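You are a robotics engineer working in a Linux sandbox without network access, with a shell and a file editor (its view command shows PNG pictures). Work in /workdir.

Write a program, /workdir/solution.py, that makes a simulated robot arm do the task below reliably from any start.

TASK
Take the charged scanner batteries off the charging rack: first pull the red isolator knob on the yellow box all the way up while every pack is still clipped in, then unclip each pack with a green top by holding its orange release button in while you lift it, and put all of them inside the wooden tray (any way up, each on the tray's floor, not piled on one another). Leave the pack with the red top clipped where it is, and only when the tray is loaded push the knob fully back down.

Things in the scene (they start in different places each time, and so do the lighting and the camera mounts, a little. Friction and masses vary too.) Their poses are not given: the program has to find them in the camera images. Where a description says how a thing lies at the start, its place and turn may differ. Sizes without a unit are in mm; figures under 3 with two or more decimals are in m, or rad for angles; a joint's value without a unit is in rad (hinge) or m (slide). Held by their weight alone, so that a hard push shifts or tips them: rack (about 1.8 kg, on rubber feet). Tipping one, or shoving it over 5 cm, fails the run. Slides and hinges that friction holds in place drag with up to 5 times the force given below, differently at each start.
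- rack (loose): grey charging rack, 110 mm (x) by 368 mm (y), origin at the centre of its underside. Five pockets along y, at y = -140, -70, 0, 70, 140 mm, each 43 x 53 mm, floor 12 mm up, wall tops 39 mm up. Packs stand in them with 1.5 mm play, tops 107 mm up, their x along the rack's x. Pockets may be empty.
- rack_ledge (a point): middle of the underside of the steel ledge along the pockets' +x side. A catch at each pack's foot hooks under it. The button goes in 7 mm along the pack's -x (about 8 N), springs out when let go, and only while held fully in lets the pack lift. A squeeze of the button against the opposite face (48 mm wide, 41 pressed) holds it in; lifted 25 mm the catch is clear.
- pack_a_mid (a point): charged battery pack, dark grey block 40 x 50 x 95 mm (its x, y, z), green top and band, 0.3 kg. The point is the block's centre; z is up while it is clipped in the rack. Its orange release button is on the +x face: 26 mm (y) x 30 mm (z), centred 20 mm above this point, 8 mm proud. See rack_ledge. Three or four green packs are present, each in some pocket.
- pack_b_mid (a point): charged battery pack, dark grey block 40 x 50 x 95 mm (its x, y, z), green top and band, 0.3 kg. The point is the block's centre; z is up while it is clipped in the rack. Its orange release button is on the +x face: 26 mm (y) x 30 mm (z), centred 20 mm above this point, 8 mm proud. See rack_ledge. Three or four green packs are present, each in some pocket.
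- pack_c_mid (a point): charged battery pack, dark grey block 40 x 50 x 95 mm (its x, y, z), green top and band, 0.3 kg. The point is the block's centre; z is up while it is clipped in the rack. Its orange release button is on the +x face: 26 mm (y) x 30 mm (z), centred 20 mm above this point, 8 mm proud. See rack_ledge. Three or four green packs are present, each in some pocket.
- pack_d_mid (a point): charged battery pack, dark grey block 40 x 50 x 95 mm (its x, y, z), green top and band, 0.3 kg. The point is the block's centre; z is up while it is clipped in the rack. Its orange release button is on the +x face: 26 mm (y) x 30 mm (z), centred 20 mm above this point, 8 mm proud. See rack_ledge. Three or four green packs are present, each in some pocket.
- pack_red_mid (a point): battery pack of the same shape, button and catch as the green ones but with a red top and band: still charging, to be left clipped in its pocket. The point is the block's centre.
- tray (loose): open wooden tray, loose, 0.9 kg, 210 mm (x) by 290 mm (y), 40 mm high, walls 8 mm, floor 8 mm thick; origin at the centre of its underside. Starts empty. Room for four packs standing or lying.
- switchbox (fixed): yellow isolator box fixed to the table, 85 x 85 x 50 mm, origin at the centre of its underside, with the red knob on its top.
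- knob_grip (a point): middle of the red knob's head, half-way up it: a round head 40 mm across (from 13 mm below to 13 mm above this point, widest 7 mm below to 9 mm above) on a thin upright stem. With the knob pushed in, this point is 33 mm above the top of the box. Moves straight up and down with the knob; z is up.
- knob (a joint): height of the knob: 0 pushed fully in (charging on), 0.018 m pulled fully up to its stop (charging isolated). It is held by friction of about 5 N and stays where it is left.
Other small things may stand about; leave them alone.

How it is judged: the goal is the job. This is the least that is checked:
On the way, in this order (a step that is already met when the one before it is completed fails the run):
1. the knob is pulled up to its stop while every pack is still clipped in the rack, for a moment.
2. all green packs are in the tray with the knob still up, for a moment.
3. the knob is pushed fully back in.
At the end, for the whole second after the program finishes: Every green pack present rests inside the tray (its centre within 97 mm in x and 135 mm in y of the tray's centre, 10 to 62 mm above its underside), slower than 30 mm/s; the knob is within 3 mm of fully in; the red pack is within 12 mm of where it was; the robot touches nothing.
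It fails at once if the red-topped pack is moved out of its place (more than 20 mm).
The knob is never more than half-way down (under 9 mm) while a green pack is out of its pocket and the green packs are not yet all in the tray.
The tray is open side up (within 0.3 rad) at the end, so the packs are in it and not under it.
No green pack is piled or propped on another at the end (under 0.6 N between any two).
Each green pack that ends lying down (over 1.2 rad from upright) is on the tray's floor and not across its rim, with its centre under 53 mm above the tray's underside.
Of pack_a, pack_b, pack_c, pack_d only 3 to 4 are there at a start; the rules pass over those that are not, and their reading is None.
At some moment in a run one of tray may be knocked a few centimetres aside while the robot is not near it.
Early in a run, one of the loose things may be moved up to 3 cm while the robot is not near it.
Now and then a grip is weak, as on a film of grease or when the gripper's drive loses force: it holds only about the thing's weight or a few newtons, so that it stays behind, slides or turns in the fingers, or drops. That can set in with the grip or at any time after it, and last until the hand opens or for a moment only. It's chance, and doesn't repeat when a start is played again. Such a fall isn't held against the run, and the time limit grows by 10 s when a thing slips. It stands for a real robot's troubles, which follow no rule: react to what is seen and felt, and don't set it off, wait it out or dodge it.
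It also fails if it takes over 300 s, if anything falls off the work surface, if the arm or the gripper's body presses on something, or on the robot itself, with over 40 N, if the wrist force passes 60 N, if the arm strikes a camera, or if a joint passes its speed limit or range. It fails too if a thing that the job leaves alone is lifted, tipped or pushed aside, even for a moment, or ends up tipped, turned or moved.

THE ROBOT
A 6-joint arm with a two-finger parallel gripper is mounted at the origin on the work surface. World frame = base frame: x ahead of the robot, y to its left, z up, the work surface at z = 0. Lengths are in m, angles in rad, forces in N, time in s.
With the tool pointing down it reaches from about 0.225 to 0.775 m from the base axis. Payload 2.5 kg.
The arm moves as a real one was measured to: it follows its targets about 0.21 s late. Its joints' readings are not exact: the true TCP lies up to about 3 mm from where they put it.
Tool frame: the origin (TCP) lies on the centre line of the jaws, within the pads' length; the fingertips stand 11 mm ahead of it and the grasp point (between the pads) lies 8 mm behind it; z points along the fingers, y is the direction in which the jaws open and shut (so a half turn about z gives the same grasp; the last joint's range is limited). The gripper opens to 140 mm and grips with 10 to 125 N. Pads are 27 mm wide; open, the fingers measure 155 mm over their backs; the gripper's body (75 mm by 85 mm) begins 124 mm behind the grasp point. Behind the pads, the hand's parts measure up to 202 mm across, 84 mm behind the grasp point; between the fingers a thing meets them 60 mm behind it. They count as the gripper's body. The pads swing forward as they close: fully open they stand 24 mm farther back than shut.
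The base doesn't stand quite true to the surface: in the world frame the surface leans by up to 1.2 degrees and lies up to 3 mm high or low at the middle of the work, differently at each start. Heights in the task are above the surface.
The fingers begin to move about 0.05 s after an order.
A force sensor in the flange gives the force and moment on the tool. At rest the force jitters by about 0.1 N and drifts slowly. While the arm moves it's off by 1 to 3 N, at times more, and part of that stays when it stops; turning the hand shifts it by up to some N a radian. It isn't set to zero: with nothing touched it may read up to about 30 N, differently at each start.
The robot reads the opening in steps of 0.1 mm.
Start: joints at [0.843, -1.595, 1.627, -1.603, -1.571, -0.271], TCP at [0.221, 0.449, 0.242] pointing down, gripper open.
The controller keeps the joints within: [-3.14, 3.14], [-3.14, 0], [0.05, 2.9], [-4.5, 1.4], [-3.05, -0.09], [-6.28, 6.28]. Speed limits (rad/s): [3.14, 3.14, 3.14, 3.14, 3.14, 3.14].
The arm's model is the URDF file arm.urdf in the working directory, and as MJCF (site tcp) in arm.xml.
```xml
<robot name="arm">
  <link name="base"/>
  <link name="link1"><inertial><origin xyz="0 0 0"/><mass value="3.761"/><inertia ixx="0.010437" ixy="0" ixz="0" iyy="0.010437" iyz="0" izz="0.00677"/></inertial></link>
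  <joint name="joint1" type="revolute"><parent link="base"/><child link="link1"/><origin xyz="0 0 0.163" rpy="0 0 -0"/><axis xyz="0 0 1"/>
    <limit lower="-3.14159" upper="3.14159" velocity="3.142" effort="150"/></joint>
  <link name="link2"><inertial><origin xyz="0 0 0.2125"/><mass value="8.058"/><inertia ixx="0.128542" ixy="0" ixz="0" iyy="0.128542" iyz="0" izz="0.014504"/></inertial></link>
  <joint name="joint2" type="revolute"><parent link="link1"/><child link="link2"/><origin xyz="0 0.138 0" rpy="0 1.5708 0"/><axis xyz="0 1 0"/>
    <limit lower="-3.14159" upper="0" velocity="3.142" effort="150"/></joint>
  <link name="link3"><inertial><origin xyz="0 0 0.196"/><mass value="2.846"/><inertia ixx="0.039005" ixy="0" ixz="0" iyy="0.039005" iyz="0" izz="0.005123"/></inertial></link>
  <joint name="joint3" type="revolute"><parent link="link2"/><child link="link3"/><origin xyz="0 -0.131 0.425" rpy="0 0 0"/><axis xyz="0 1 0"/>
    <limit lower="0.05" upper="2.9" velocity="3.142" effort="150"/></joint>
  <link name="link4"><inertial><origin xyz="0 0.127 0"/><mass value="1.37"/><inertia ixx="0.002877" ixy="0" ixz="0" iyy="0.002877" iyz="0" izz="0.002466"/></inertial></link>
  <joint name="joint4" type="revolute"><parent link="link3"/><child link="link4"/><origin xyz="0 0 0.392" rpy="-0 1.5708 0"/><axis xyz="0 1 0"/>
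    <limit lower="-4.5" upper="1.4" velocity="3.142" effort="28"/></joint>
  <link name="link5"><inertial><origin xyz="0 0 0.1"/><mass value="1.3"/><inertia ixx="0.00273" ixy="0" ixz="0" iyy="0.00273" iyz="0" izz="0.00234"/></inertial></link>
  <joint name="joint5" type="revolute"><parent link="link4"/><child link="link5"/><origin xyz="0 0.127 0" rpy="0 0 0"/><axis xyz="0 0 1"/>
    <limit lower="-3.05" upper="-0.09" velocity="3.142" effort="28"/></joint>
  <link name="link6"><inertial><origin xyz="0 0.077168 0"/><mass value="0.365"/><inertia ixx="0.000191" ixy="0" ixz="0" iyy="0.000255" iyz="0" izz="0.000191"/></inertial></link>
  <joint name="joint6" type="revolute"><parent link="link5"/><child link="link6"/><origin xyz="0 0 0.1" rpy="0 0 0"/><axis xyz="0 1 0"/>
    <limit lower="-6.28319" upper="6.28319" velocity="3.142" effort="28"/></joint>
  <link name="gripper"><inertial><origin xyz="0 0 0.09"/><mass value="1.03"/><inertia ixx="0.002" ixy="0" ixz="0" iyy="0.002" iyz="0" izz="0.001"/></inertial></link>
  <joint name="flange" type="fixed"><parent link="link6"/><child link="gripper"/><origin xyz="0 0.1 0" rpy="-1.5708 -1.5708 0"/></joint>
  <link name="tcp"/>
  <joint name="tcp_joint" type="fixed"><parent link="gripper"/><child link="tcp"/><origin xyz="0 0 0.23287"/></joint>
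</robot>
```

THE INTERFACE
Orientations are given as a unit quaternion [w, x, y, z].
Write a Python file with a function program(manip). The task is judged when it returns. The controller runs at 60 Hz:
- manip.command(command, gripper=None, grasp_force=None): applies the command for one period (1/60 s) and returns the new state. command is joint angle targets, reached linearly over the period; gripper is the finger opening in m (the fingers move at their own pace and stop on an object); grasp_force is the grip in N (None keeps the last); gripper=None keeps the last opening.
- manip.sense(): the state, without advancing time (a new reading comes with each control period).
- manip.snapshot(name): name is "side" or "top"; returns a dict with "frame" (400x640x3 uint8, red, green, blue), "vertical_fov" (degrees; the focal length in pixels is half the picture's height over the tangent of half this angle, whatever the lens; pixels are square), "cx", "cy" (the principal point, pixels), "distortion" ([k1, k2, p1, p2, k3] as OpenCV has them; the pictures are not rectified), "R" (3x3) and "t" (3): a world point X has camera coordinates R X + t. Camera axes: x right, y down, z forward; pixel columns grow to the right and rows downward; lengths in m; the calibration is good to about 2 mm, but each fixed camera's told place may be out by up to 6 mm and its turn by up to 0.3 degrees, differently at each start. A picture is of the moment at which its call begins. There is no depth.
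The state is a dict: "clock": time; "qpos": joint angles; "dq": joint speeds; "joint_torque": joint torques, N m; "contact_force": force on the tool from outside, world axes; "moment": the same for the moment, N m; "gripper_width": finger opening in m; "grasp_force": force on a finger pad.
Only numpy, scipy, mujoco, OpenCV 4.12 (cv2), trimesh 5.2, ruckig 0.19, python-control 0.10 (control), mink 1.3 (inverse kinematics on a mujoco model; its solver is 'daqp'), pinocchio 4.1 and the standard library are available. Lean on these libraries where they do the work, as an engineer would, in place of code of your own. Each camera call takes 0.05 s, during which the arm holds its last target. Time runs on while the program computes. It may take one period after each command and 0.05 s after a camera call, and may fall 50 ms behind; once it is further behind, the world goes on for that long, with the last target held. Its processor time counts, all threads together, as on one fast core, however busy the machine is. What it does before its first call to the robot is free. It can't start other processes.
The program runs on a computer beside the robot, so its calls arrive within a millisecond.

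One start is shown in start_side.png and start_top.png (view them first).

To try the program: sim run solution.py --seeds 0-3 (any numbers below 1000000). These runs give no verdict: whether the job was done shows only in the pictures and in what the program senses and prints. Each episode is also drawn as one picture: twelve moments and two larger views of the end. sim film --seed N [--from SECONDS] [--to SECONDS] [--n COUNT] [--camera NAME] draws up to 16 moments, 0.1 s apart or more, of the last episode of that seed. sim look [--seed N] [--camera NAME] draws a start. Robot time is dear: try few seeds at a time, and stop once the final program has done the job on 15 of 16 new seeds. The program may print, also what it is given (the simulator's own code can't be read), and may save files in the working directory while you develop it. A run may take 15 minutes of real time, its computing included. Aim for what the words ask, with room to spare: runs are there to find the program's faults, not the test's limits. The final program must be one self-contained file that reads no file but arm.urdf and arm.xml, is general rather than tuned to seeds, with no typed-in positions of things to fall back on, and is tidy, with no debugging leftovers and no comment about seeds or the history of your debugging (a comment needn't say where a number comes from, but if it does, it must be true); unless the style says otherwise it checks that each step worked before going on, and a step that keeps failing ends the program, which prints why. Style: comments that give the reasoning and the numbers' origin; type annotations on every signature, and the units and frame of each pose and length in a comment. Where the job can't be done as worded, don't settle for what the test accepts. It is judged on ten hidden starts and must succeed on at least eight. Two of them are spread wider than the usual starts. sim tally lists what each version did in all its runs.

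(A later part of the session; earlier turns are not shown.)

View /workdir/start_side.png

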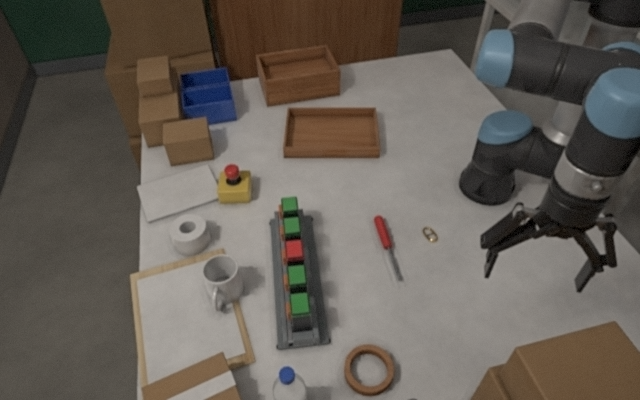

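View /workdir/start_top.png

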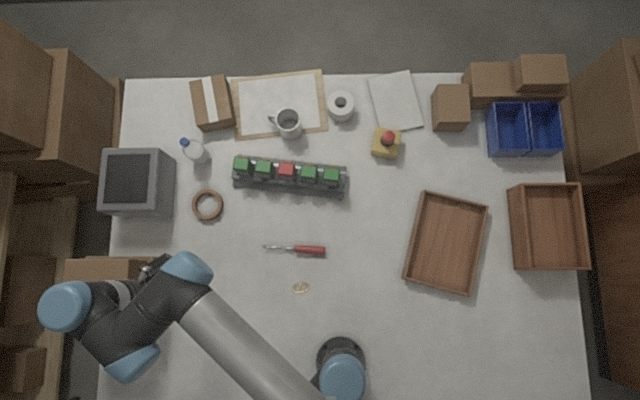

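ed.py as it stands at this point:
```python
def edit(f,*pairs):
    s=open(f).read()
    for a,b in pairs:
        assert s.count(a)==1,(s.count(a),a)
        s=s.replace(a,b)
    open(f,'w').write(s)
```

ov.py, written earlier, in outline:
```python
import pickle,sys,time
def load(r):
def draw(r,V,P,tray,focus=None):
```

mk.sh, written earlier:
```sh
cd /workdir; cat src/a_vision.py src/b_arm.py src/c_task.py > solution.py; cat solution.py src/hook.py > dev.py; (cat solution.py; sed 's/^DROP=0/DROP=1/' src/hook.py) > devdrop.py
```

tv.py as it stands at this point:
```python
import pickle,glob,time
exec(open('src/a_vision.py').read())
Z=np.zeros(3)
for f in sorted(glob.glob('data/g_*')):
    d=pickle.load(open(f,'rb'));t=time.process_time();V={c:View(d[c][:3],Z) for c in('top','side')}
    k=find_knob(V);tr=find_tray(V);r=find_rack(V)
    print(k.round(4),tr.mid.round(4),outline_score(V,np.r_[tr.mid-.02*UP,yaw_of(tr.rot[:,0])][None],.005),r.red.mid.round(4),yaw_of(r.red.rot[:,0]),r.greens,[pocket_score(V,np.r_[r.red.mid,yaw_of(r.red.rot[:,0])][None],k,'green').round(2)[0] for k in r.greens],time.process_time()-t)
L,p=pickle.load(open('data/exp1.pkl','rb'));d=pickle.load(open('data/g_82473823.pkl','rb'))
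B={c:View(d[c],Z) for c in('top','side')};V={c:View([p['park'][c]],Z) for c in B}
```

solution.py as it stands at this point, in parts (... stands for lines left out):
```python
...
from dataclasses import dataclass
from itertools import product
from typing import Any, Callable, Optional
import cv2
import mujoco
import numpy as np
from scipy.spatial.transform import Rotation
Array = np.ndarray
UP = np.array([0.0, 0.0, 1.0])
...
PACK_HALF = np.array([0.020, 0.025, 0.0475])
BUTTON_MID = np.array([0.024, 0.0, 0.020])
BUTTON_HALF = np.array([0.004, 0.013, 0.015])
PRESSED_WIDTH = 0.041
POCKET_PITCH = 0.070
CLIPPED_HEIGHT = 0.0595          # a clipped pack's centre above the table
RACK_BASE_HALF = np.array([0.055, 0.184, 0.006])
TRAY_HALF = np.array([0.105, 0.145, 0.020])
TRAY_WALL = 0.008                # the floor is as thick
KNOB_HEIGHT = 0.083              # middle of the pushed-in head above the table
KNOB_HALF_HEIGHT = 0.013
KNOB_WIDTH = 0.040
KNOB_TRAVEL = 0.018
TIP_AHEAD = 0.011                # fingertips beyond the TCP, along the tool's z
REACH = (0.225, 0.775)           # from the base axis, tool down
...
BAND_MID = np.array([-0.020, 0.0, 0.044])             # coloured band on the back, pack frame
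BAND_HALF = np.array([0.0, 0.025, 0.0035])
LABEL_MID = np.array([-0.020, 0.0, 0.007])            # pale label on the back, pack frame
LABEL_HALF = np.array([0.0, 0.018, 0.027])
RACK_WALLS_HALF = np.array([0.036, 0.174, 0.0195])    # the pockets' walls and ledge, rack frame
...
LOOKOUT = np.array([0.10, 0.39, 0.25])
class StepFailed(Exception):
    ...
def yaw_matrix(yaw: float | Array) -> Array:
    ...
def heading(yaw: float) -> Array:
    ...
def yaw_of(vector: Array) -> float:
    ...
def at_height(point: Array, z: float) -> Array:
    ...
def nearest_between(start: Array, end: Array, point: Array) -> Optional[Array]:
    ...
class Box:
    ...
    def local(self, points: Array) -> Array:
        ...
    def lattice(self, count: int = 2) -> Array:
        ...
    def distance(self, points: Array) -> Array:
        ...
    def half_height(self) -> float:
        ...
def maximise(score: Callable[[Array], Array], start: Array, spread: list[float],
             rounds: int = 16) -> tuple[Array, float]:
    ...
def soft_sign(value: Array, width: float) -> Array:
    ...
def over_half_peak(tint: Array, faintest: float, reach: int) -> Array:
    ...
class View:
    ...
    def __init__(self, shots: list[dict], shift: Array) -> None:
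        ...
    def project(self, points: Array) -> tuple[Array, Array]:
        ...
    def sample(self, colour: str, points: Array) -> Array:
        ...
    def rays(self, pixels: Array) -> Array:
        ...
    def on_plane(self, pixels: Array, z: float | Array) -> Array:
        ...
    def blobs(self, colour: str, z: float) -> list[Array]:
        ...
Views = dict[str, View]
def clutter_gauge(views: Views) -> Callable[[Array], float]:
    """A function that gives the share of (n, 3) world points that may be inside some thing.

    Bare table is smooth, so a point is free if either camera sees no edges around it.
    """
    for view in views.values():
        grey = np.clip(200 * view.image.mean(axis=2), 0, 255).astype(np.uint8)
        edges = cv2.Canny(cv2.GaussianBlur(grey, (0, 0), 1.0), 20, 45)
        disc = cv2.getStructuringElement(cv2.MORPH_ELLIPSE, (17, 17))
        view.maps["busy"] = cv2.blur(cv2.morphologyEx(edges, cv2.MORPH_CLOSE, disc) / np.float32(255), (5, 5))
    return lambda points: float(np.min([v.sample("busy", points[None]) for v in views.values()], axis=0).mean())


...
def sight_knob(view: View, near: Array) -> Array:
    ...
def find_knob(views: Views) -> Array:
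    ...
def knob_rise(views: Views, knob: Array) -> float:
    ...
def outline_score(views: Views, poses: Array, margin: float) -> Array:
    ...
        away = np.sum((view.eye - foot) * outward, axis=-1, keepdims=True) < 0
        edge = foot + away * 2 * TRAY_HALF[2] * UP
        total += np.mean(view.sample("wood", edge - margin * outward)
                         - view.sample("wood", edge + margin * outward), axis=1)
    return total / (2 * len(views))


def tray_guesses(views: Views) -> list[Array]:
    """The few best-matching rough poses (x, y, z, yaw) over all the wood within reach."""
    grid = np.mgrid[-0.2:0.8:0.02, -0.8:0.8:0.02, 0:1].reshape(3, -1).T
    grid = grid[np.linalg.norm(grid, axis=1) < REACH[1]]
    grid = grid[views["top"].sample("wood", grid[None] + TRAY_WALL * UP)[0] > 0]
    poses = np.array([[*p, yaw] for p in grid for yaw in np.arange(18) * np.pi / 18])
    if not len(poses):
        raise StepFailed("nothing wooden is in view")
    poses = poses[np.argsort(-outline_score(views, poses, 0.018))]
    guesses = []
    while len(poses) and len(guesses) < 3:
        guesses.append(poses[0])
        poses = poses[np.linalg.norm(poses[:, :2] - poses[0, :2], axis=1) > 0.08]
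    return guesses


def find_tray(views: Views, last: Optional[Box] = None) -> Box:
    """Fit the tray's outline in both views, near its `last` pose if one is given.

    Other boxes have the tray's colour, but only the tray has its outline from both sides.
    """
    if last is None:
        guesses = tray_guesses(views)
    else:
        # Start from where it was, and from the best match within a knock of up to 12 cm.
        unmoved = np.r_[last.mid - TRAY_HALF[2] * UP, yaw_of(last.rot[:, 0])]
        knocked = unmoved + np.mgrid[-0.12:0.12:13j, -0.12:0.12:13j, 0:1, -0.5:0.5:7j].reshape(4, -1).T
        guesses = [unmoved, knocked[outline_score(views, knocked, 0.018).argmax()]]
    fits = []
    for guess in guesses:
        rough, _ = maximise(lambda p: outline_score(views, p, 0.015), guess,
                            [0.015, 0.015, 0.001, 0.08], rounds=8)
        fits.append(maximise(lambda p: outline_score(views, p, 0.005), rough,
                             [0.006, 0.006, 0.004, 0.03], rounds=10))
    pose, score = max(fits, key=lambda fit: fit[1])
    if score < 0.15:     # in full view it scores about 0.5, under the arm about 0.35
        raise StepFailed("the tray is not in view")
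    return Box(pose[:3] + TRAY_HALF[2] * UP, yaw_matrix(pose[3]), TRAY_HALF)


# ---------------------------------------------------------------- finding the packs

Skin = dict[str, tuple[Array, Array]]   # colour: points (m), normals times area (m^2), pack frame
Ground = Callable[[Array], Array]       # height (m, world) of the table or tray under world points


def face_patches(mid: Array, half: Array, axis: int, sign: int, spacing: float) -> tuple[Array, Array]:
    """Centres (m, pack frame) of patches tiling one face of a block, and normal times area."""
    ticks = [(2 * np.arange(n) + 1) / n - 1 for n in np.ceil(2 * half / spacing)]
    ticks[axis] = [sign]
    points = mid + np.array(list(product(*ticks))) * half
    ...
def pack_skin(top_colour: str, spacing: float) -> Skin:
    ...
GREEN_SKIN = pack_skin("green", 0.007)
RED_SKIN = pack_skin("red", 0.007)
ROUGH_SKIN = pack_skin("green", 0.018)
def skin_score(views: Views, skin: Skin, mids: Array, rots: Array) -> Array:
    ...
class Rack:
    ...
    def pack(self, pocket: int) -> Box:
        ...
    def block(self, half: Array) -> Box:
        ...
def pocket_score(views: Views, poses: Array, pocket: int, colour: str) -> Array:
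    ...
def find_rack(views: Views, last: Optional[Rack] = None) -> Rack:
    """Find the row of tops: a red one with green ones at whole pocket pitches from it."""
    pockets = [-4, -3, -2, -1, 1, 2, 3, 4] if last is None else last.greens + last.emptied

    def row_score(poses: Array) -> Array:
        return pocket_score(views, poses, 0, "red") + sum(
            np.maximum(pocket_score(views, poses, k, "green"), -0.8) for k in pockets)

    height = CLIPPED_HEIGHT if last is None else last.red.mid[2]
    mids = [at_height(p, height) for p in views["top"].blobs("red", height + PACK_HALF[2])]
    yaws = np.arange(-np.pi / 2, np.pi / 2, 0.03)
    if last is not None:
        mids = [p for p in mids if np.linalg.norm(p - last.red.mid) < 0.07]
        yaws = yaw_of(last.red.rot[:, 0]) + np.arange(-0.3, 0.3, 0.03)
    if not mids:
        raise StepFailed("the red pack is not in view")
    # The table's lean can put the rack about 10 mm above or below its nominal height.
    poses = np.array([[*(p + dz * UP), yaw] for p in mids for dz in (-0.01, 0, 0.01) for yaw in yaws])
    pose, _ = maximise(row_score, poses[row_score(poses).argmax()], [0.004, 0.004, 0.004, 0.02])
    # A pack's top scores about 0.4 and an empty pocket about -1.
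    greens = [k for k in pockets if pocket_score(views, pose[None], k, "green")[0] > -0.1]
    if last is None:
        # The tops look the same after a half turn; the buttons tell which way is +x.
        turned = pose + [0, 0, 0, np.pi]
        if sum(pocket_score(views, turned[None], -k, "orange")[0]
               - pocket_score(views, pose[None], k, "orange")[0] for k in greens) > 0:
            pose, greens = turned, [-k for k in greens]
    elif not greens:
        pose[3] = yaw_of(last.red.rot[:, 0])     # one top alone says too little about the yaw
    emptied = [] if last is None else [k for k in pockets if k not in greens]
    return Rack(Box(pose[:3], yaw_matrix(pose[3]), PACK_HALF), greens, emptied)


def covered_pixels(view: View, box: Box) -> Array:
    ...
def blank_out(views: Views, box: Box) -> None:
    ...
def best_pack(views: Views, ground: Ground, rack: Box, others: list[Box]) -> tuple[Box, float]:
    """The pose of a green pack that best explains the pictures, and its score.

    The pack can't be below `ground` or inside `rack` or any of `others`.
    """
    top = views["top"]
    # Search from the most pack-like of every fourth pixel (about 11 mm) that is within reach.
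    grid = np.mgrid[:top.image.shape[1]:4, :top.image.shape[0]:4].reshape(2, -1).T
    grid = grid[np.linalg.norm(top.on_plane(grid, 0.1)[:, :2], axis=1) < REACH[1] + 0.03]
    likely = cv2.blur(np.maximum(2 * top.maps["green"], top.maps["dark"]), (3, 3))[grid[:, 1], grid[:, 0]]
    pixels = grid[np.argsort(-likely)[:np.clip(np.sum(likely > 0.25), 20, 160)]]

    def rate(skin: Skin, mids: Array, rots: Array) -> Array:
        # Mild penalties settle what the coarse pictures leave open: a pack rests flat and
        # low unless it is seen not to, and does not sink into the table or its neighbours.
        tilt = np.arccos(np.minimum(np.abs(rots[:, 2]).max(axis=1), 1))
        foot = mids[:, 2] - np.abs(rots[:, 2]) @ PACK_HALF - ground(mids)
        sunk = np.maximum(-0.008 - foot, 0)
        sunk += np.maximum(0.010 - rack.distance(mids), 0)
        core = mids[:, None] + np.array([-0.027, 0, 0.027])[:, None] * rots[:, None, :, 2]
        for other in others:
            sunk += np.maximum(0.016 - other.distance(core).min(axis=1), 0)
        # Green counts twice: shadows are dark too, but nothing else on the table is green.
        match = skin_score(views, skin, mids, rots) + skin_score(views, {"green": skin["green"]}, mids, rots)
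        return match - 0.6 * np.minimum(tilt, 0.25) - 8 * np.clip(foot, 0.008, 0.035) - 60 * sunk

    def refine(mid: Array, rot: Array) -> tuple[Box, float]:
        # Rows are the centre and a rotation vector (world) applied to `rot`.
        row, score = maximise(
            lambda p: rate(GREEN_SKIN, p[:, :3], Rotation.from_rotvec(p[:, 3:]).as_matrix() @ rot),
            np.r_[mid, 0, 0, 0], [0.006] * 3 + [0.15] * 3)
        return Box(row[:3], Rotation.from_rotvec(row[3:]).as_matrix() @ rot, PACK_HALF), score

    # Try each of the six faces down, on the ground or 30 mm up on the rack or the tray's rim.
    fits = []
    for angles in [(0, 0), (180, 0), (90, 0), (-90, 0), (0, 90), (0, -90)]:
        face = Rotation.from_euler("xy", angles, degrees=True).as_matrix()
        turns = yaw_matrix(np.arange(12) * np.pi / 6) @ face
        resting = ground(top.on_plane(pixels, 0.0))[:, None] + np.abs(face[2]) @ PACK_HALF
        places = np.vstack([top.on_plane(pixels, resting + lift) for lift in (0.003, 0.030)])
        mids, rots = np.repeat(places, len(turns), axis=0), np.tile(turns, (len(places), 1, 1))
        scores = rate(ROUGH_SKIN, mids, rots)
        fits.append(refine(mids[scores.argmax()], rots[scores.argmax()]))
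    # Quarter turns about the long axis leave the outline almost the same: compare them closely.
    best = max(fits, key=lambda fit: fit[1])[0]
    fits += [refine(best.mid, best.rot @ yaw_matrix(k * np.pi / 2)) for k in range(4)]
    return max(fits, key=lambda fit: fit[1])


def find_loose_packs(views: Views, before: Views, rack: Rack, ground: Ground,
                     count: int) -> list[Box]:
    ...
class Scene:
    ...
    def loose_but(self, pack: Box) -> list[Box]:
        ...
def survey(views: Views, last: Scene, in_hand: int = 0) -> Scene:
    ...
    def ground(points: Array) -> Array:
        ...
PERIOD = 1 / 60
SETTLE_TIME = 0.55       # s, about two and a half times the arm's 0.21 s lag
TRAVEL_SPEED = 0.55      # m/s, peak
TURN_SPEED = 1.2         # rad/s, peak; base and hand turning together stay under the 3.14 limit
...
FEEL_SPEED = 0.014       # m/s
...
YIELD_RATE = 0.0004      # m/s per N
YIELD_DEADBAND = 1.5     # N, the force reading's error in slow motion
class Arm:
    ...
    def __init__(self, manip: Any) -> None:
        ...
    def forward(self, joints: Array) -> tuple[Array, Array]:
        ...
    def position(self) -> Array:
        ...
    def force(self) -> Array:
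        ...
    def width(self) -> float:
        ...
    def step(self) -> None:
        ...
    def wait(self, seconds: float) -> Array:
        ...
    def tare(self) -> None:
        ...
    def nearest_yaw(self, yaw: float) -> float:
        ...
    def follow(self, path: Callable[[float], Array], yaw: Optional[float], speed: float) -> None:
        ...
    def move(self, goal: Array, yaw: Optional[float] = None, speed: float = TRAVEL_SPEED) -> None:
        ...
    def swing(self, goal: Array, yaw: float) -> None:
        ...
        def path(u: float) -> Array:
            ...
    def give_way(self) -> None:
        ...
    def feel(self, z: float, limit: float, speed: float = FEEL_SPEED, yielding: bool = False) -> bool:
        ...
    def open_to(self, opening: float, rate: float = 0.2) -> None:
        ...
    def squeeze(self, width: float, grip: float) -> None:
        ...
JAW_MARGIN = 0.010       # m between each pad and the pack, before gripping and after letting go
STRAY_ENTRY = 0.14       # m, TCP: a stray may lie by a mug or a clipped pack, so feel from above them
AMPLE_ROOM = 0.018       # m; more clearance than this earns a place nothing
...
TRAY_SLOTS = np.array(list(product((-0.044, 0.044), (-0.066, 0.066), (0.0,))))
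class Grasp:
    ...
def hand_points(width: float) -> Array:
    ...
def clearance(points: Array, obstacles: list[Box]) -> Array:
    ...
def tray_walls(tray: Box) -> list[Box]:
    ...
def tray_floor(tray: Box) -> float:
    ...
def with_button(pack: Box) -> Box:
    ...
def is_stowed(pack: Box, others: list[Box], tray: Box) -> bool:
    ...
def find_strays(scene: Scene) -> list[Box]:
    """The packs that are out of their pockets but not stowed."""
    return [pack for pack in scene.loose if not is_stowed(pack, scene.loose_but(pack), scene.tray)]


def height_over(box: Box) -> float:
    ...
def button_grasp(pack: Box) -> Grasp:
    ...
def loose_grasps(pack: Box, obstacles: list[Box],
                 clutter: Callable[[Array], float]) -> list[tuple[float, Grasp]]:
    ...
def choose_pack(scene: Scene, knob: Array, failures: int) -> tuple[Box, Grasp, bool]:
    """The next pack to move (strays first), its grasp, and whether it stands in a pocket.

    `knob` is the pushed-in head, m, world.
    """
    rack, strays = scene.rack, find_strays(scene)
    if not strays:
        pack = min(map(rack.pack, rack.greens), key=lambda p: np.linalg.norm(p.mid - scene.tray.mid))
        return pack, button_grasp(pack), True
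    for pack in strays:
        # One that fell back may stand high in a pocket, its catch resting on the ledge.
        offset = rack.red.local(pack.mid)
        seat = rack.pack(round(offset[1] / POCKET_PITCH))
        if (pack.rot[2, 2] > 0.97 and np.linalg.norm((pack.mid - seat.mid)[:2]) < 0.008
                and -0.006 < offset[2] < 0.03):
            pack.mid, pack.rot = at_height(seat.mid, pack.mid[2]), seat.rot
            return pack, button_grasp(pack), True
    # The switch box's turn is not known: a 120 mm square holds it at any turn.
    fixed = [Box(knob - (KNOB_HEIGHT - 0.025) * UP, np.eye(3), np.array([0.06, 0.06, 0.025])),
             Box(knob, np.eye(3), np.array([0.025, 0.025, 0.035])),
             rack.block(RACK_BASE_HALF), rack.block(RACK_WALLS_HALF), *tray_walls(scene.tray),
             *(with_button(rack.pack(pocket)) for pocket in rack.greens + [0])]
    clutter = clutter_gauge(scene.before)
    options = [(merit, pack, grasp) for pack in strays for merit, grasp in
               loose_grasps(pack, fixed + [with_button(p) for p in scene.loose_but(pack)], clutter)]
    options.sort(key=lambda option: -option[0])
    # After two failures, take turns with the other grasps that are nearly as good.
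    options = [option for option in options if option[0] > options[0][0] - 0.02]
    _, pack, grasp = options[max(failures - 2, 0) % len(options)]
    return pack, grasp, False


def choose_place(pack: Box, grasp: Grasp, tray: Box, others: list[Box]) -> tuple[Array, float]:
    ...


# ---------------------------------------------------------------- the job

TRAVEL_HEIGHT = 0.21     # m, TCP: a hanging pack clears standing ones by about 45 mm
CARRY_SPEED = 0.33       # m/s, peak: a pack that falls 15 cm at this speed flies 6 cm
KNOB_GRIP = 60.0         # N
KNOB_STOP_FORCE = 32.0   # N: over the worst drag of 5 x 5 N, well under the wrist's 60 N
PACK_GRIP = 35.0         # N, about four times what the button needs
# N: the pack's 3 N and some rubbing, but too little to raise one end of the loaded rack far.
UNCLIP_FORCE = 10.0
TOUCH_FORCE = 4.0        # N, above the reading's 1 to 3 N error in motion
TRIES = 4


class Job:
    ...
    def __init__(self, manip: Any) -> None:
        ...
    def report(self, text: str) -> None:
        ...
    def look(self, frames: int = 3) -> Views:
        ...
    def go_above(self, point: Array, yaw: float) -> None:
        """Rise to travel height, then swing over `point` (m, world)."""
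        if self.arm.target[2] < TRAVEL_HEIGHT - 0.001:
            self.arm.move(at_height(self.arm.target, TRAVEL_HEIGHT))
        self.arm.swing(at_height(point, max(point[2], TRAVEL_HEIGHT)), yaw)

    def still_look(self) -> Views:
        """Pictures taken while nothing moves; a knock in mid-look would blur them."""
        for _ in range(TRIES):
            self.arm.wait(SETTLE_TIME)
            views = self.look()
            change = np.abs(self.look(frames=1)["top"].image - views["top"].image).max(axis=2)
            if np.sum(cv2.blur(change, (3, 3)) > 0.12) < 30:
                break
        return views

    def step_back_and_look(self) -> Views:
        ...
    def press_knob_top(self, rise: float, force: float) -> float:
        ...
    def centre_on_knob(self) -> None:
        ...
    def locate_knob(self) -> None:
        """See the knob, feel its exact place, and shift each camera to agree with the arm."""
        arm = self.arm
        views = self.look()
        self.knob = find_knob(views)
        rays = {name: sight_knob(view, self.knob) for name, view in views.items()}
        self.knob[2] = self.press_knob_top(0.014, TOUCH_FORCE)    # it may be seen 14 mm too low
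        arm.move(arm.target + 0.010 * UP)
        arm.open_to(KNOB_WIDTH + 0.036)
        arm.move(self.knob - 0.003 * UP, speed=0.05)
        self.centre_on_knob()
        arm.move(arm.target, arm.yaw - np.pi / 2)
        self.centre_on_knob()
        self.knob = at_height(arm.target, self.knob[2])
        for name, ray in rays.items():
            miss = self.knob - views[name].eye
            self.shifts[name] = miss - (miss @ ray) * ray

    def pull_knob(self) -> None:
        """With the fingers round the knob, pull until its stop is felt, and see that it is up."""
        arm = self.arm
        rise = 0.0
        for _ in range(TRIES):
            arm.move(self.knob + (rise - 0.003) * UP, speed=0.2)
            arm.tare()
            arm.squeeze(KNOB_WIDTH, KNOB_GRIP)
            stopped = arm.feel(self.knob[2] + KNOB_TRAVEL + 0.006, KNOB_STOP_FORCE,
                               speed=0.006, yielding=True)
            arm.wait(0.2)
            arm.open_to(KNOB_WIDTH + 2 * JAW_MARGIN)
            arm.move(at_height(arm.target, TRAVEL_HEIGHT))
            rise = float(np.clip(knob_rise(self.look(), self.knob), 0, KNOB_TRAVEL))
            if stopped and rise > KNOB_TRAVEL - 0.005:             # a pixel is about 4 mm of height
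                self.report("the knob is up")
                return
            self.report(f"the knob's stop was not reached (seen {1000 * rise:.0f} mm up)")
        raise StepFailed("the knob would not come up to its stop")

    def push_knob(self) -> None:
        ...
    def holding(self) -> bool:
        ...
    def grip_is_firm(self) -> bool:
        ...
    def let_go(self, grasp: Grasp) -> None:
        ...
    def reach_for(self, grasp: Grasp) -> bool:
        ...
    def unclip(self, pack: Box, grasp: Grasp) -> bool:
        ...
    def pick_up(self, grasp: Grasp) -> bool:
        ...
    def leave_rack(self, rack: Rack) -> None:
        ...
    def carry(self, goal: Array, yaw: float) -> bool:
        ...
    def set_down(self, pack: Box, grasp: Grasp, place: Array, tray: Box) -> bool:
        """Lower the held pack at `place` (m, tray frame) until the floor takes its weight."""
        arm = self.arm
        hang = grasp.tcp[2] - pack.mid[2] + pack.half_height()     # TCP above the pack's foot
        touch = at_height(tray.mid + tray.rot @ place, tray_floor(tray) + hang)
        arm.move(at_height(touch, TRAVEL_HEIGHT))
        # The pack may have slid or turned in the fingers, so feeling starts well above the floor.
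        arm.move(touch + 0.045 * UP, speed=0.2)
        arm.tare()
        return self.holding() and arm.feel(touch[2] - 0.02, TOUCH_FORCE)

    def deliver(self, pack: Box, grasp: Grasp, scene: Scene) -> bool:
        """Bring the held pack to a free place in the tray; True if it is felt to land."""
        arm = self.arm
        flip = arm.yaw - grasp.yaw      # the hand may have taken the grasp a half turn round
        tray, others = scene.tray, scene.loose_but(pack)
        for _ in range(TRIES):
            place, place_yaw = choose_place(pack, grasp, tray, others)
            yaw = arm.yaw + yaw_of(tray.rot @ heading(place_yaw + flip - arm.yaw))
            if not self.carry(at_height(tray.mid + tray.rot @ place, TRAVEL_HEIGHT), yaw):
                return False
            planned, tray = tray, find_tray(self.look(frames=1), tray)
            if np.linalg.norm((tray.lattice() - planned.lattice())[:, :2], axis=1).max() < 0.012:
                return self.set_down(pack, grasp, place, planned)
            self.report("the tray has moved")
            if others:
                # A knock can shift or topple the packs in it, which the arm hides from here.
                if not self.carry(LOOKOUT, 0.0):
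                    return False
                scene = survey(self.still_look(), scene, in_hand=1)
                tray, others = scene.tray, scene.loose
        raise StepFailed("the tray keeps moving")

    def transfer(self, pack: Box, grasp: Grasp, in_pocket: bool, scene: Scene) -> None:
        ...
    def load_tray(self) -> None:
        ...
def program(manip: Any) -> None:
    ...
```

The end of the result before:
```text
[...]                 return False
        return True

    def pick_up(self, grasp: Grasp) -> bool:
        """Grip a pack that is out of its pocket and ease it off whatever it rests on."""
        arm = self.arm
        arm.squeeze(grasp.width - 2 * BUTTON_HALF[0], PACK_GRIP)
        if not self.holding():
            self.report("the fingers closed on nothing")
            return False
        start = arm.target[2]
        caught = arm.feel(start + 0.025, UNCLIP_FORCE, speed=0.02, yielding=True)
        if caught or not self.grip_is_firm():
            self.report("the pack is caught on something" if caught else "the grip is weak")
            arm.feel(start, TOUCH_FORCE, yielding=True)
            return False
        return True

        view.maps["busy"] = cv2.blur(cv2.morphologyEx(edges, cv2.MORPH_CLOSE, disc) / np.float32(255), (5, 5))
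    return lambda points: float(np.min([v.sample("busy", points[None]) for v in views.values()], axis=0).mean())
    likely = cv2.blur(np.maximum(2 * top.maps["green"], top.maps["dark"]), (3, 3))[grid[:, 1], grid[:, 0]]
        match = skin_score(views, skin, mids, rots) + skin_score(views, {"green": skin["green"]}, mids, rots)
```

```bash
cd /workdir; python3 - <<'E'
from ed import edit
edit('src/a_vision.py',
('''        view.maps["busy"] = cv2.blur(cv2.morphologyEx(edges, cv2.MORPH_CLOSE, disc) / np.float32(255), (5, 5))
    return lambda points: float(np.min([v.sample("busy", points[None]) for v in views.values()], axis=0).mean())
''','''        filled = cv2.morphologyEx(edges, cv2.MORPH_CLOSE, disc)
        view.maps["busy"] = cv2.blur(filled.astype(np.float32) / 255, (5, 5))

    def share(points: Array) -> float:
        return float(np.min([v.sample("busy", points[None]) for v in views.values()], axis=0).mean())

    return share
'''),
('''top.maps["dark"]), (3, 3))[grid[:, 1], grid[:, 0]]
''','''top.maps["dark"]), (3, 3))
    likely = likely[grid[:, 1], grid[:, 0]]
'''),
('''rots) + skin_score(views, {"green"''','''rots)
        match += skin_score(views, {"green"'''),
('''    # A pack's top scores about 0.4 and an empty pocket about -1.
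    greens = [k for k in pockets if pocket_score(views, pose[None], k, "green")[0] > -0.1]
''','''    # A pack's top scores about 0.4 and an empty pocket about -1. Tall things can hide a
    # pack from the side, so a clear sight from above is enough.
    greens = [k for k in pockets if pocket_score(views, pose[None], k, "green")[0] > -0.1
              or pocket_score({"top": views["top"]}, pose[None], k, "green")[0] > 0.1]
'''))
edit('src/c_task.py',
('''        """Rise to travel height, then swing over `point` (m, world)."""
        if self.arm.target[2] < TRAVEL_HEIGHT - 0.001:
            self.arm.move(at_height(self.arm.target, TRAVEL_HEIGHT))
        self.arm.swing(at_height(point, max(point[2], TRAVEL_HEIGHT)), yaw)
''','''        """Rise to travel height, then go over `point` (m, world)."""
        arm = self.arm
        if arm.target[2] < TRAVEL_HEIGHT - 0.001:
            arm.move(at_height(arm.target, TRAVEL_HEIGHT))
        goal = at_height(point, max(point[2], TRAVEL_HEIGHT))
        # A straight line keeps off the tall things at the table's edge, but near the base
        # it would turn the first joint too fast.
        passing = nearest_between(arm.target, goal, TRAVEL_HEIGHT * UP)
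        if passing is not None and np.linalg.norm(passing[:2]) < 0.37:
            arm.swing(goal, yaw)
        else:
            arm.move(goal, yaw)
'''),
('''KNOB_STOP_FORCE = 32.0   # N: over the worst drag of 5 x 5 N, well under the wrist's 60 N
''','''# N, one for each try: over the worst drag of about 5 x 5 N, well under the wrist's 60 N.
KNOB_FORCES = (32.0, 32.0, 36.0, 40.0)
'''),
('''        for _ in range(TRIES):
            arm.move(self.knob +''','''        for force in KNOB_FORCES:
            arm.move(self.knob +'''),
('''KNOB_STOP_FORCE,
                               speed=0.006, yielding''','force, speed=0.006, yielding'),
('''        for _ in range(TRIES):
            left = self.press_knob_top(KNOB_TRAVEL, KNOB_STOP_FORCE)''','''        for force in KNOB_FORCES:
            left = self.press_knob_top(KNOB_TRAVEL, force)'''),
('touch + 0.045 * UP','touch + 0.055 * UP'),
('# it may be seen 14 mm too low','# in case it is seen too low'))
E
sh mk.sh; sim run solution.py --seeds 100-107
```

```text
seed 100: ran (135.39 s, 4.36 s of it while the program computed)
  peaks (forces smoothed over 0.04 s; joint_speed as a share of its limit): {'wrist_N': 35.82, 'joint_speed': 0.44}
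  printed:
     22.2 s: the knob is up
     38.4 s: the pack slipped out
     42.3 s: 0 of 3 packs in the tray, 0 astray
     68.0 s: 1 of 3 packs in the tray, 0 astray
     94.6 s: 2 of 3 packs in the tray, 0 astray
    121.3 s: 3 of 3 packs in the tray, 0 astray
    133.8 s: the knob is down
seed 101: ran (103.73 s, 3.58 s of it while the program computed)
  peaks (forces smoothed over 0.04 s; joint_speed as a share of its limit): {'wrist_N': 33.73, 'joint_speed': 0.57}
  printed:
     24.7 s: the knob is up
     41.8 s: the tray has moved
     53.6 s: 1 of 3 packs in the tray, 0 astray
     67.8 s: the tray has moved
     77.4 s: the tray has moved
     87.1 s: the tray has moved
     96.8 s: the tray has moved
    101.4 s: stopped: the tray keeps moving
seed 102: ran (135.07 s, 4.79 s of it while the program computed)
  peaks (forces smoothed over 0.04 s; joint_speed as a share of its limit): {'wrist_N': 35.82, 'joint_speed': 0.45}
  printed:
     26.3 s: the knob is up
     56.1 s: 1 of 3 packs in the tray, 0 astray
     72.2 s: the tray has moved
     94.9 s: 2 of 3 packs in the tray, 0 astray
    121.8 s: 3 of 3 packs in the tray, 0 astray
    133.5 s: the knob is down
seed 103: ran (121.15 s, 4.13 s of it while the program computed)
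  peaks (forces smoothed over 0.04 s; joint_speed as a share of its limit): {'wrist_N': 35.56, 'joint_speed': 0.62}
  printed:
     24.1 s: the knob is up
     42.3 s: the tray has moved
     56.5 s: 1 of 3 packs in the tray, 0 astray
     82.2 s: 2 of 3 packs in the tray, 0 astray
    107.5 s: 3 of 3 packs in the tray, 0 astray
    119.5 s: the knob is down
seed 104: ran (123.05 s, 4.32 s of it while the program computed)
  peaks (forces smoothed over 0.04 s; joint_speed as a share of its limit): {'wrist_N': 36.83, 'joint_speed': 0.45}
  printed:
     25.1 s: the knob is up
     43.7 s: the tray has moved
     56.0 s: 1 of 3 packs in the tray, 0 astray
     82.9 s: 2 of 3 packs in the tray, 0 astray
    109.6 s: 3 of 3 packs in the tray, 0 astray
    121.5 s: the knob is down
seed 105: ran (151.23 s, 6.92 s of it while the program computed)
  peaks (forces smoothed over 0.04 s; joint_speed as a share of its limit): {'wrist_N': 36.32, 'joint_speed': 0.47}
  printed:
     25.4 s: the knob is up
     55.0 s: 1 of 4 packs in the tray, 0 astray
     81.9 s: 2 of 4 packs in the tray, 0 astray
    109.0 s: 3 of 4 packs in the tray, 0 astray
    137.0 s: 4 of 4 packs in the tray, 0 astray
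    149.6 s: the knob is down
seed 106: ran (135.43 s, 4.63 s of it while the program computed)
  peaks (forces smoothed over 0.04 s; joint_speed as a share of its limit): {'wrist_N': 36.42, 'joint_speed': 0.59}
  printed:
     23.6 s: the knob is up
     54.0 s: 1 of 3 packs in the tray, 0 astray
     69.8 s: the tray has moved
     94.3 s: 2 of 3 packs in the tray, 0 astray
    122.4 s: 3 of 3 packs in the tray, 0 astray
    133.8 s: the knob is down
seed 107: ran (149.97 s, 6.61 s of it while the program computed)
  peaks (forces smoothed over 0.04 s; joint_speed as a share of its limit): {'wrist_N': 36.24, 'joint_speed': 0.44}
  printed:
     23.5 s: the knob is up
     53.8 s: 1 of 4 packs in the tray, 0 astray
     80.8 s: 2 of 4 packs in the tray, 0 astray
    107.8 s: 3 of 4 packs in the tray, 0 astray
    135.9 s: 4 of 4 packs in the tray, 0 astray
    148.4 s: the knob is down
seed 100 drawn, picture: /workdir/pics/film_31_100.png
seed 101 drawn, picture: /workdir/pics/film_31_101.png
seed 102 drawn, picture: /workdir/pics/film_31_102.png
seed 103 drawn, picture: /workdir/pics/film_31_103.png
seed 104 drawn, picture: /workdir/pics/film_31_104.png
seed 105 drawn, picture: /workdir/pics/film_31_105.png
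seed 106 drawn, picture: /workdir/pics/film_31_106.png
seed 107 drawn, picture: /workdir/pics/film_31_107.png
8 run
```

```bash
cd /workdir; cat dev.py - > devx.py <<'E'
_f2=find_tray;H=[]
def find_tray(v,l=None):
    t=_f2(v,l)
    if l is not None:
        P=np.array([np.r_[b.mid-.02*UP,yaw_of(b.rot[:,0])] for b in(l,t)])
        print('   scores old/new',[outline_score({k:x},P,.005).round(2) for k,x in v.items()],((P[1]-P[0])*1000).round())
        H.append(dict(v={k:x.raw for k,x in v.items()},P=P));pickle.dump(H,open(f'/workdir/data/h_{J[0].manip.key}.pkl','wb'))
    if J[0].arm.state['clock']>66: raise StepFailed('enough')
    return t
E
sim run devx.py --seeds 101-102 | grep -v 'tray [ms]'
cat > t6.py <<'E'
from ov import *
import glob
o=[]
for f in glob.glob('data/h_*'):
    r=pickle.load(open(f,'rb'))[-1];row=[]
    for k,(s,sh) in r['v'].items():
        v=View([s],sh);im=s['frame'][...,::-1].copy()
        for p,c in zip(r['P'],((0,255,0),(0,0,255))):
            cv2.polylines(im,[cv2.convexHull(np.c_[v.project(Box(p[:3]+.02*UP,yaw_matrix(p[3]),TRAY_HALF).lattice())].round().astype('i4'))],1,c)
        row.append(im)
    o.append(np.hstack(row))
cv2.imwrite('z1.png',np.vstack(o))
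E
python3 t6.py
```

View /workdir/z1.png

```text
seed 101: ran (69.28 s, 0.97 s of it while the program computed)
  peaks (forces smoothed over 0.04 s; joint_speed as a share of its limit): {'wrist_N': 33.73, 'joint_speed': 0.58}
  printed:
     24.7 s: the knob is up
       scores old/new [array([-0.03,  0.4 ]), array([-0.04,  0.49])] [-51.  21.  -2.  -1.]
     41.8 s: the tray has moved
       scores old/new [array([0.36, 0.36]), array([0.49, 0.49])] [-1. -1. -1. -3.]
       scores old/new [array([-0.03,  0.53]), array([0.02, 0.43])] [-51.  22.  -1.  -7.]
     53.6 s: 1 of 3 packs in the tray, 0 astray
     63.2 s: the grip is weak
       scores old/new [array([0.53, 0.53]), array([0.44, 0.44])] [-0. -0. -0.  2.]
     67.5 s: stopped: enough
    key 41524 shifts {'top': array([-1.,  1., -0.]), 'side': array([-3.,  4., -4.])}
seed 102: ran (73.48 s, 0.79 s of it while the program computed)
  peaks (forces smoothed over 0.04 s; joint_speed as a share of its limit): {'wrist_N': 33.98, 'joint_speed': 0.44}
  printed:
     26.3 s: the knob is up
       scores old/new [array([0.39, 0.39]), array([0.45, 0.45])] [ 0. -1. -1. -4.]
       scores old/new [array([0.52, 0.52]), array([0.41, 0.41])] [-0.  0.  0. -1.]
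     56.1 s: 1 of 3 packs in the tray, 0 astray
       scores old/new [array([0.16, 0.4 ]), array([0.15, 0.38])] [ 24.  10.   1. -11.]
     72.1 s: stopped: enough
    key 34047 shifts {'top': array([-6., -3., -2.]), 'side': array([-1.,  8., -8.])}
seed 101 drawn, picture: /workdir/pics/film_33_101.png
seed 102 drawn, picture: /workdir/pics/film_33_102.png
2 run
```

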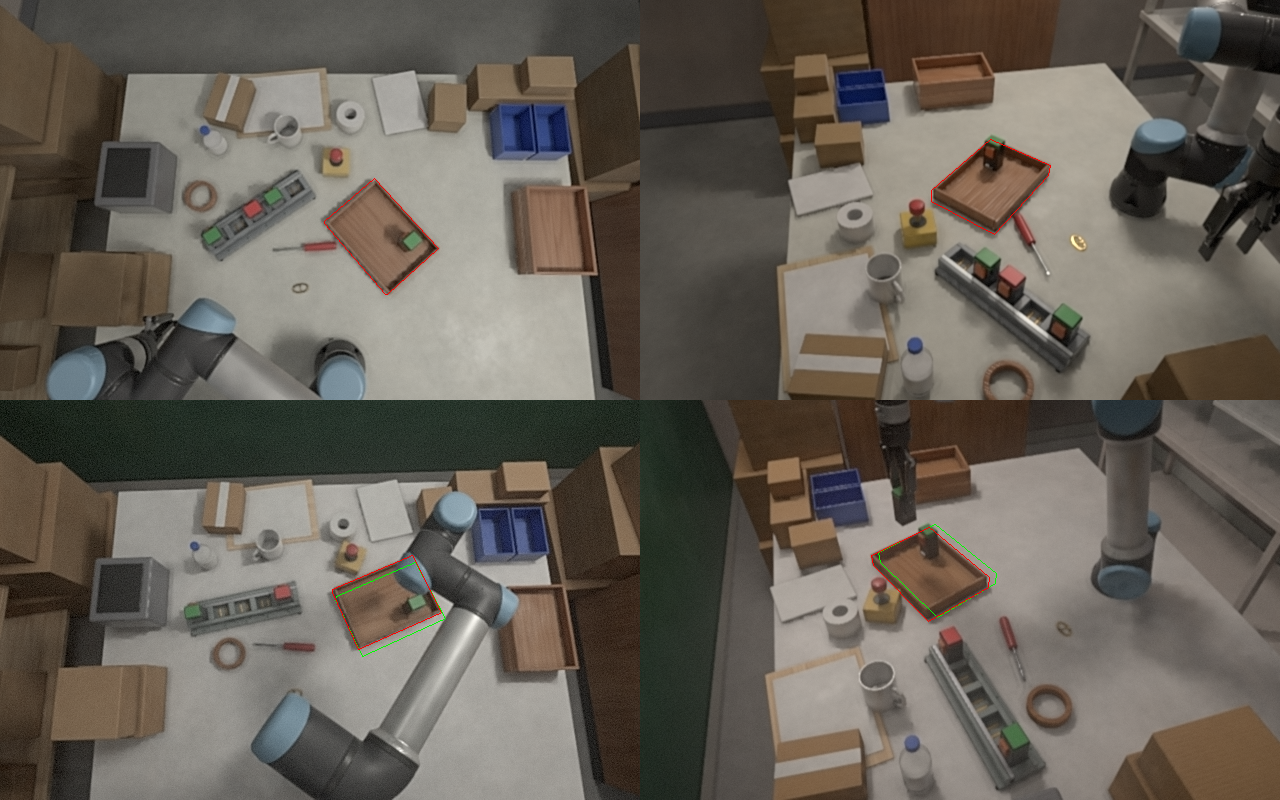

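```bash
cd /workdir; rm data/h_*; sed -i "s/if J\[0\].arm.state\['clock'\]>66:/if J[0].arm.state['clock']>60 and J[0].arm.target[1]<.2:/" devx.py; sim run devx.py --seeds 101 | grep -v 'tray [ms]'; python3 t6.py
```

View /workdir/z1.png

```text
seed 101: ran (69.14 s, 0.97 s of it while the program computed)
  peaks (forces smoothed over 0.04 s; joint_speed as a share of its limit): {'wrist_N': 33.73, 'joint_speed': 0.56}
  printed:
     24.7 s: the knob is up
       scores old/new [array([-0.03,  0.4 ]), array([-0.03,  0.49])] [-51.  21.  -1.  -4.]
     41.8 s: the tray has moved
       scores old/new [array([0.36, 0.36]), array([0.48, 0.49])] [-1. -1. -1. -1.]
       scores old/new [array([-0.03,  0.53]), array([0.02, 0.43])] [-51.  22.  -2.  -4.]
     53.6 s: 1 of 3 packs in the tray, 0 astray
       scores old/new [array([0.24, 0.22]), array([0.42, 0.51])] [ -7. -11.  -6.   0.]
     67.7 s: stopped: enough
    key 41524 shifts {'top': array([-1.,  1., -0.]), 'side': array([-3.,  4., -4.])}
seed 101 drawn, picture: /workdir/pics/film_34_101.png
1 run
```

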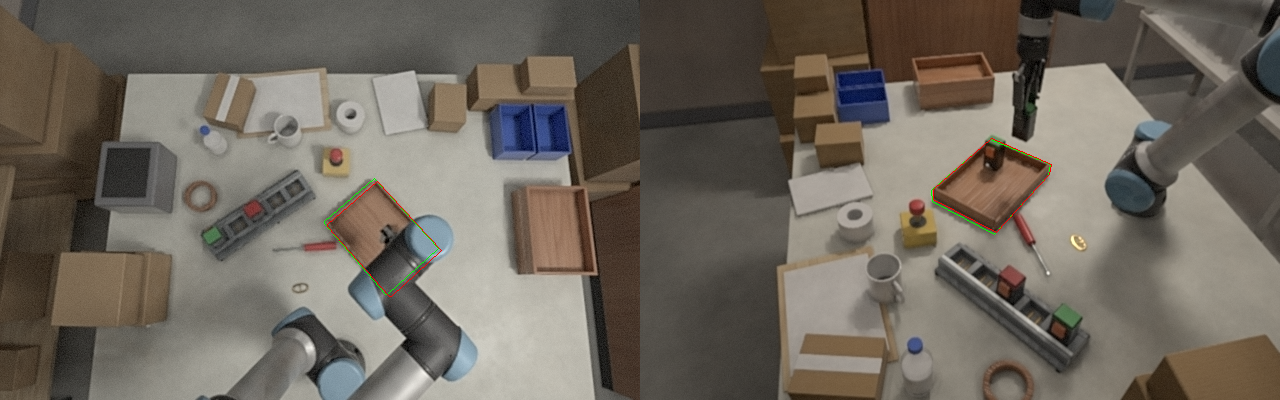

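```bash
cd /workdir; python3 - <<'E'
from ed import edit
edit('src/a_vision.py',
('''def tray_guesses(''','''def outline_pose(tray: Box) -> Array:
    """The tray's pose as a row for `outline_score`."""
    return np.r_[tray.mid - TRAY_HALF[2] * UP, yaw_of(tray.rot[:, 0])]


def tray_guesses('''),
('np.r_[last.mid - TRAY_HALF[2] * UP, yaw_of(last.rot[:, 0])]','outline_pose(last)'),
('''yaw_matrix(pose[3]), TRAY_HALF)
''','''yaw_matrix(pose[3]), TRAY_HALF)


def knocked_tray(views: Views, last: Box) -> Optional[Box]:
    """The tray's new pose, or None if it is still at `last`.

    With the arm hiding part of it the fit can drift by a centimetre, but the old pose then
    matches nearly as well. After a real knock it matches half as well or worse.
    """
    tray = find_tray(views, last)
    old, new = outline_score(views, np.array([outline_pose(last), outline_pose(tray)]), 0.005)
    shift = np.linalg.norm((tray.lattice() - last.lattice())[:, :2], axis=1).max()
    return tray if shift > 0.012 and old < 0.75 * new else None
'''))
edit('src/c_task.py',
('''            planned, tray = tray, find_tray(self.look(frames=1), tray)
            if np.linalg.norm((tray.lattice() - planned.lattice())[:, :2], axis=1).max() < 0.012:
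                return self.set_down(pack, grasp, place, planned)
            self.report("the tray has moved")
            if others:
''','''            knocked = knocked_tray(self.look(frames=1), tray) if recheck else None
            if knocked is None:
                return self.set_down(pack, grasp, place, tray)
            self.report("the tray has moved")
            if others:
'''),
('''                tray, others = scene.tray, scene.loose
        raise''','''                knocked, others = scene.tray, scene.loose
                # If the clear view shows no move after all, it overrules the half-hidden one.
                recheck = np.linalg.norm(knocked.mid - tray.mid) > 0.004
            tray = knocked
        raise'''),
('''scene.loose_but(pack)
        for _ in range(TRIES):''','''scene.loose_but(pack)
        recheck = True
        for _ in range(TRIES):'''))
E
sh mk.sh; sim run solution.py --seeds 101; sim run solution.py --seeds 200-207
```

```text
seed 101: ran (116.93 s, 4.02 s of it while the program computed)
  peaks (forces smoothed over 0.04 s; joint_speed as a share of its limit): {'wrist_N': 34.59, 'joint_speed': 0.57}
  printed:
     24.7 s: the knob is up
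     41.8 s: the tray has moved
     53.6 s: 1 of 3 packs in the tray, 0 astray
     78.6 s: 2 of 3 packs in the tray, 0 astray
    104.4 s: 3 of 3 packs in the tray, 0 astray
    115.3 s: the knob is down
seed 101 drawn, picture: /workdir/pics/film_35_101.png
1 run
seed 200: ran (117.66 s, 3.88 s of it while the program computed)
  peaks (forces smoothed over 0.04 s; joint_speed as a share of its limit): {'wrist_N': 35.09, 'joint_speed': 0.46}
  printed:
     22.4 s: the knob is up
     51.4 s: 1 of 3 packs in the tray, 0 astray
     77.8 s: 2 of 3 packs in the tray, 0 astray
    104.8 s: 3 of 3 packs in the tray, 0 astray
    116.1 s: the knob is down
seed 201: ran (148.77 s, 6.54 s of it while the program computed)
  peaks (forces smoothed over 0.04 s; joint_speed as a share of its limit): {'wrist_N': 36.44, 'joint_speed': 0.45}
  printed:
     24.9 s: the knob is up
     54.6 s: 1 of 4 packs in the tray, 0 astray
     80.2 s: 2 of 4 packs in the tray, 0 astray
    106.9 s: 3 of 4 packs in the tray, 0 astray
    134.4 s: 4 of 4 packs in the tray, 0 astray
    147.2 s: the knob is down
seed 202: ran (119.86 s, 4.11 s of it while the program computed)
  peaks (forces smoothed over 0.04 s; joint_speed as a share of its limit): {'wrist_N': 35.93, 'joint_speed': 0.56}
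  printed:
     22.9 s: the knob is up
     52.9 s: 1 of 3 packs in the tray, 0 astray
     79.0 s: 2 of 3 packs in the tray, 0 astray
    106.0 s: 3 of 3 packs in the tray, 0 astray
    118.3 s: the knob is down
seed 203: ran (119.96 s, 3.96 s of it while the program computed)
  peaks (forces smoothed over 0.04 s; joint_speed as a share of its limit): {'wrist_N': 34.97, 'joint_speed': 0.57}
  printed:
     24.6 s: the knob is up
     54.1 s: 1 of 3 packs in the tray, 0 astray
     80.3 s: 2 of 3 packs in the tray, 0 astray
    106.7 s: 3 of 3 packs in the tray, 0 astray
    118.4 s: the knob is down
seed 204: ran (159.37 s, 6.91 s of it while the program computed)
  peaks (forces smoothed over 0.04 s; joint_speed as a share of its limit): {'wrist_N': 36.4, 'joint_speed': 0.63}
  printed:
     23.4 s: the knob is up
     53.8 s: 1 of 4 packs in the tray, 0 astray
     69.3 s: the tray has moved
     92.1 s: 2 of 4 packs in the tray, 0 astray
    118.7 s: 3 of 4 packs in the tray, 0 astray
    145.2 s: 4 of 4 packs in the tray, 0 astray
    157.8 s: the knob is down
seed 205: ran (119.33 s, 4.1 s of it while the program computed)
  peaks (forces smoothed over 0.04 s; joint_speed as a share of its limit): {'wrist_N': 35.99, 'joint_speed': 0.44}
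  printed:
     23.9 s: the knob is up
     53.7 s: 1 of 3 packs in the tray, 0 astray
     79.2 s: 2 of 3 packs in the tray, 0 astray
    105.8 s: 3 of 3 packs in the tray, 0 astray
    117.7 s: the knob is down
seed 206: ran (135.37 s, 4.49 s of it while the program computed)
  peaks (forces smoothed over 0.04 s; joint_speed as a share of its limit): {'wrist_N': 36.07, 'joint_speed': 0.48}
  printed:
     25.4 s: the knob is up
     55.3 s: 1 of 3 packs in the tray, 0 astray
     71.2 s: the tray has moved
     94.5 s: 2 of 3 packs in the tray, 0 astray
    122.3 s: 3 of 3 packs in the tray, 0 astray
    133.8 s: the knob is down
seed 207: ran (122.67 s, 3.62 s of it while the program computed)
  peaks (forces smoothed over 0.04 s; joint_speed as a share of its limit): {'wrist_N': 36.16, 'joint_speed': 0.44}
  printed:
     22.9 s: the knob is up
     53.6 s: 1 of 3 packs in the tray, 0 astray
     81.3 s: 2 of 3 packs in the tray, 0 astray
    109.0 s: 3 of 3 packs in the tray, 0 astray
    121.1 s: the knob is down
seed 200 drawn, picture: /workdir/pics/film_43_200.png
seed 201 drawn, picture: /workdir/pics/film_43_201.png
seed 202 drawn, picture: /workdir/pics/film_43_202.png
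seed 203 drawn, picture: /workdir/pics/film_43_203.png
seed 204 drawn, picture: /workdir/pics/film_43_204.png
seed 205 drawn, picture: /workdir/pics/film_43_205.png
seed 206 drawn, picture: /workdir/pics/film_43_206.png
seed 207 drawn, picture: /workdir/pics/film_43_207.png
8 run
```

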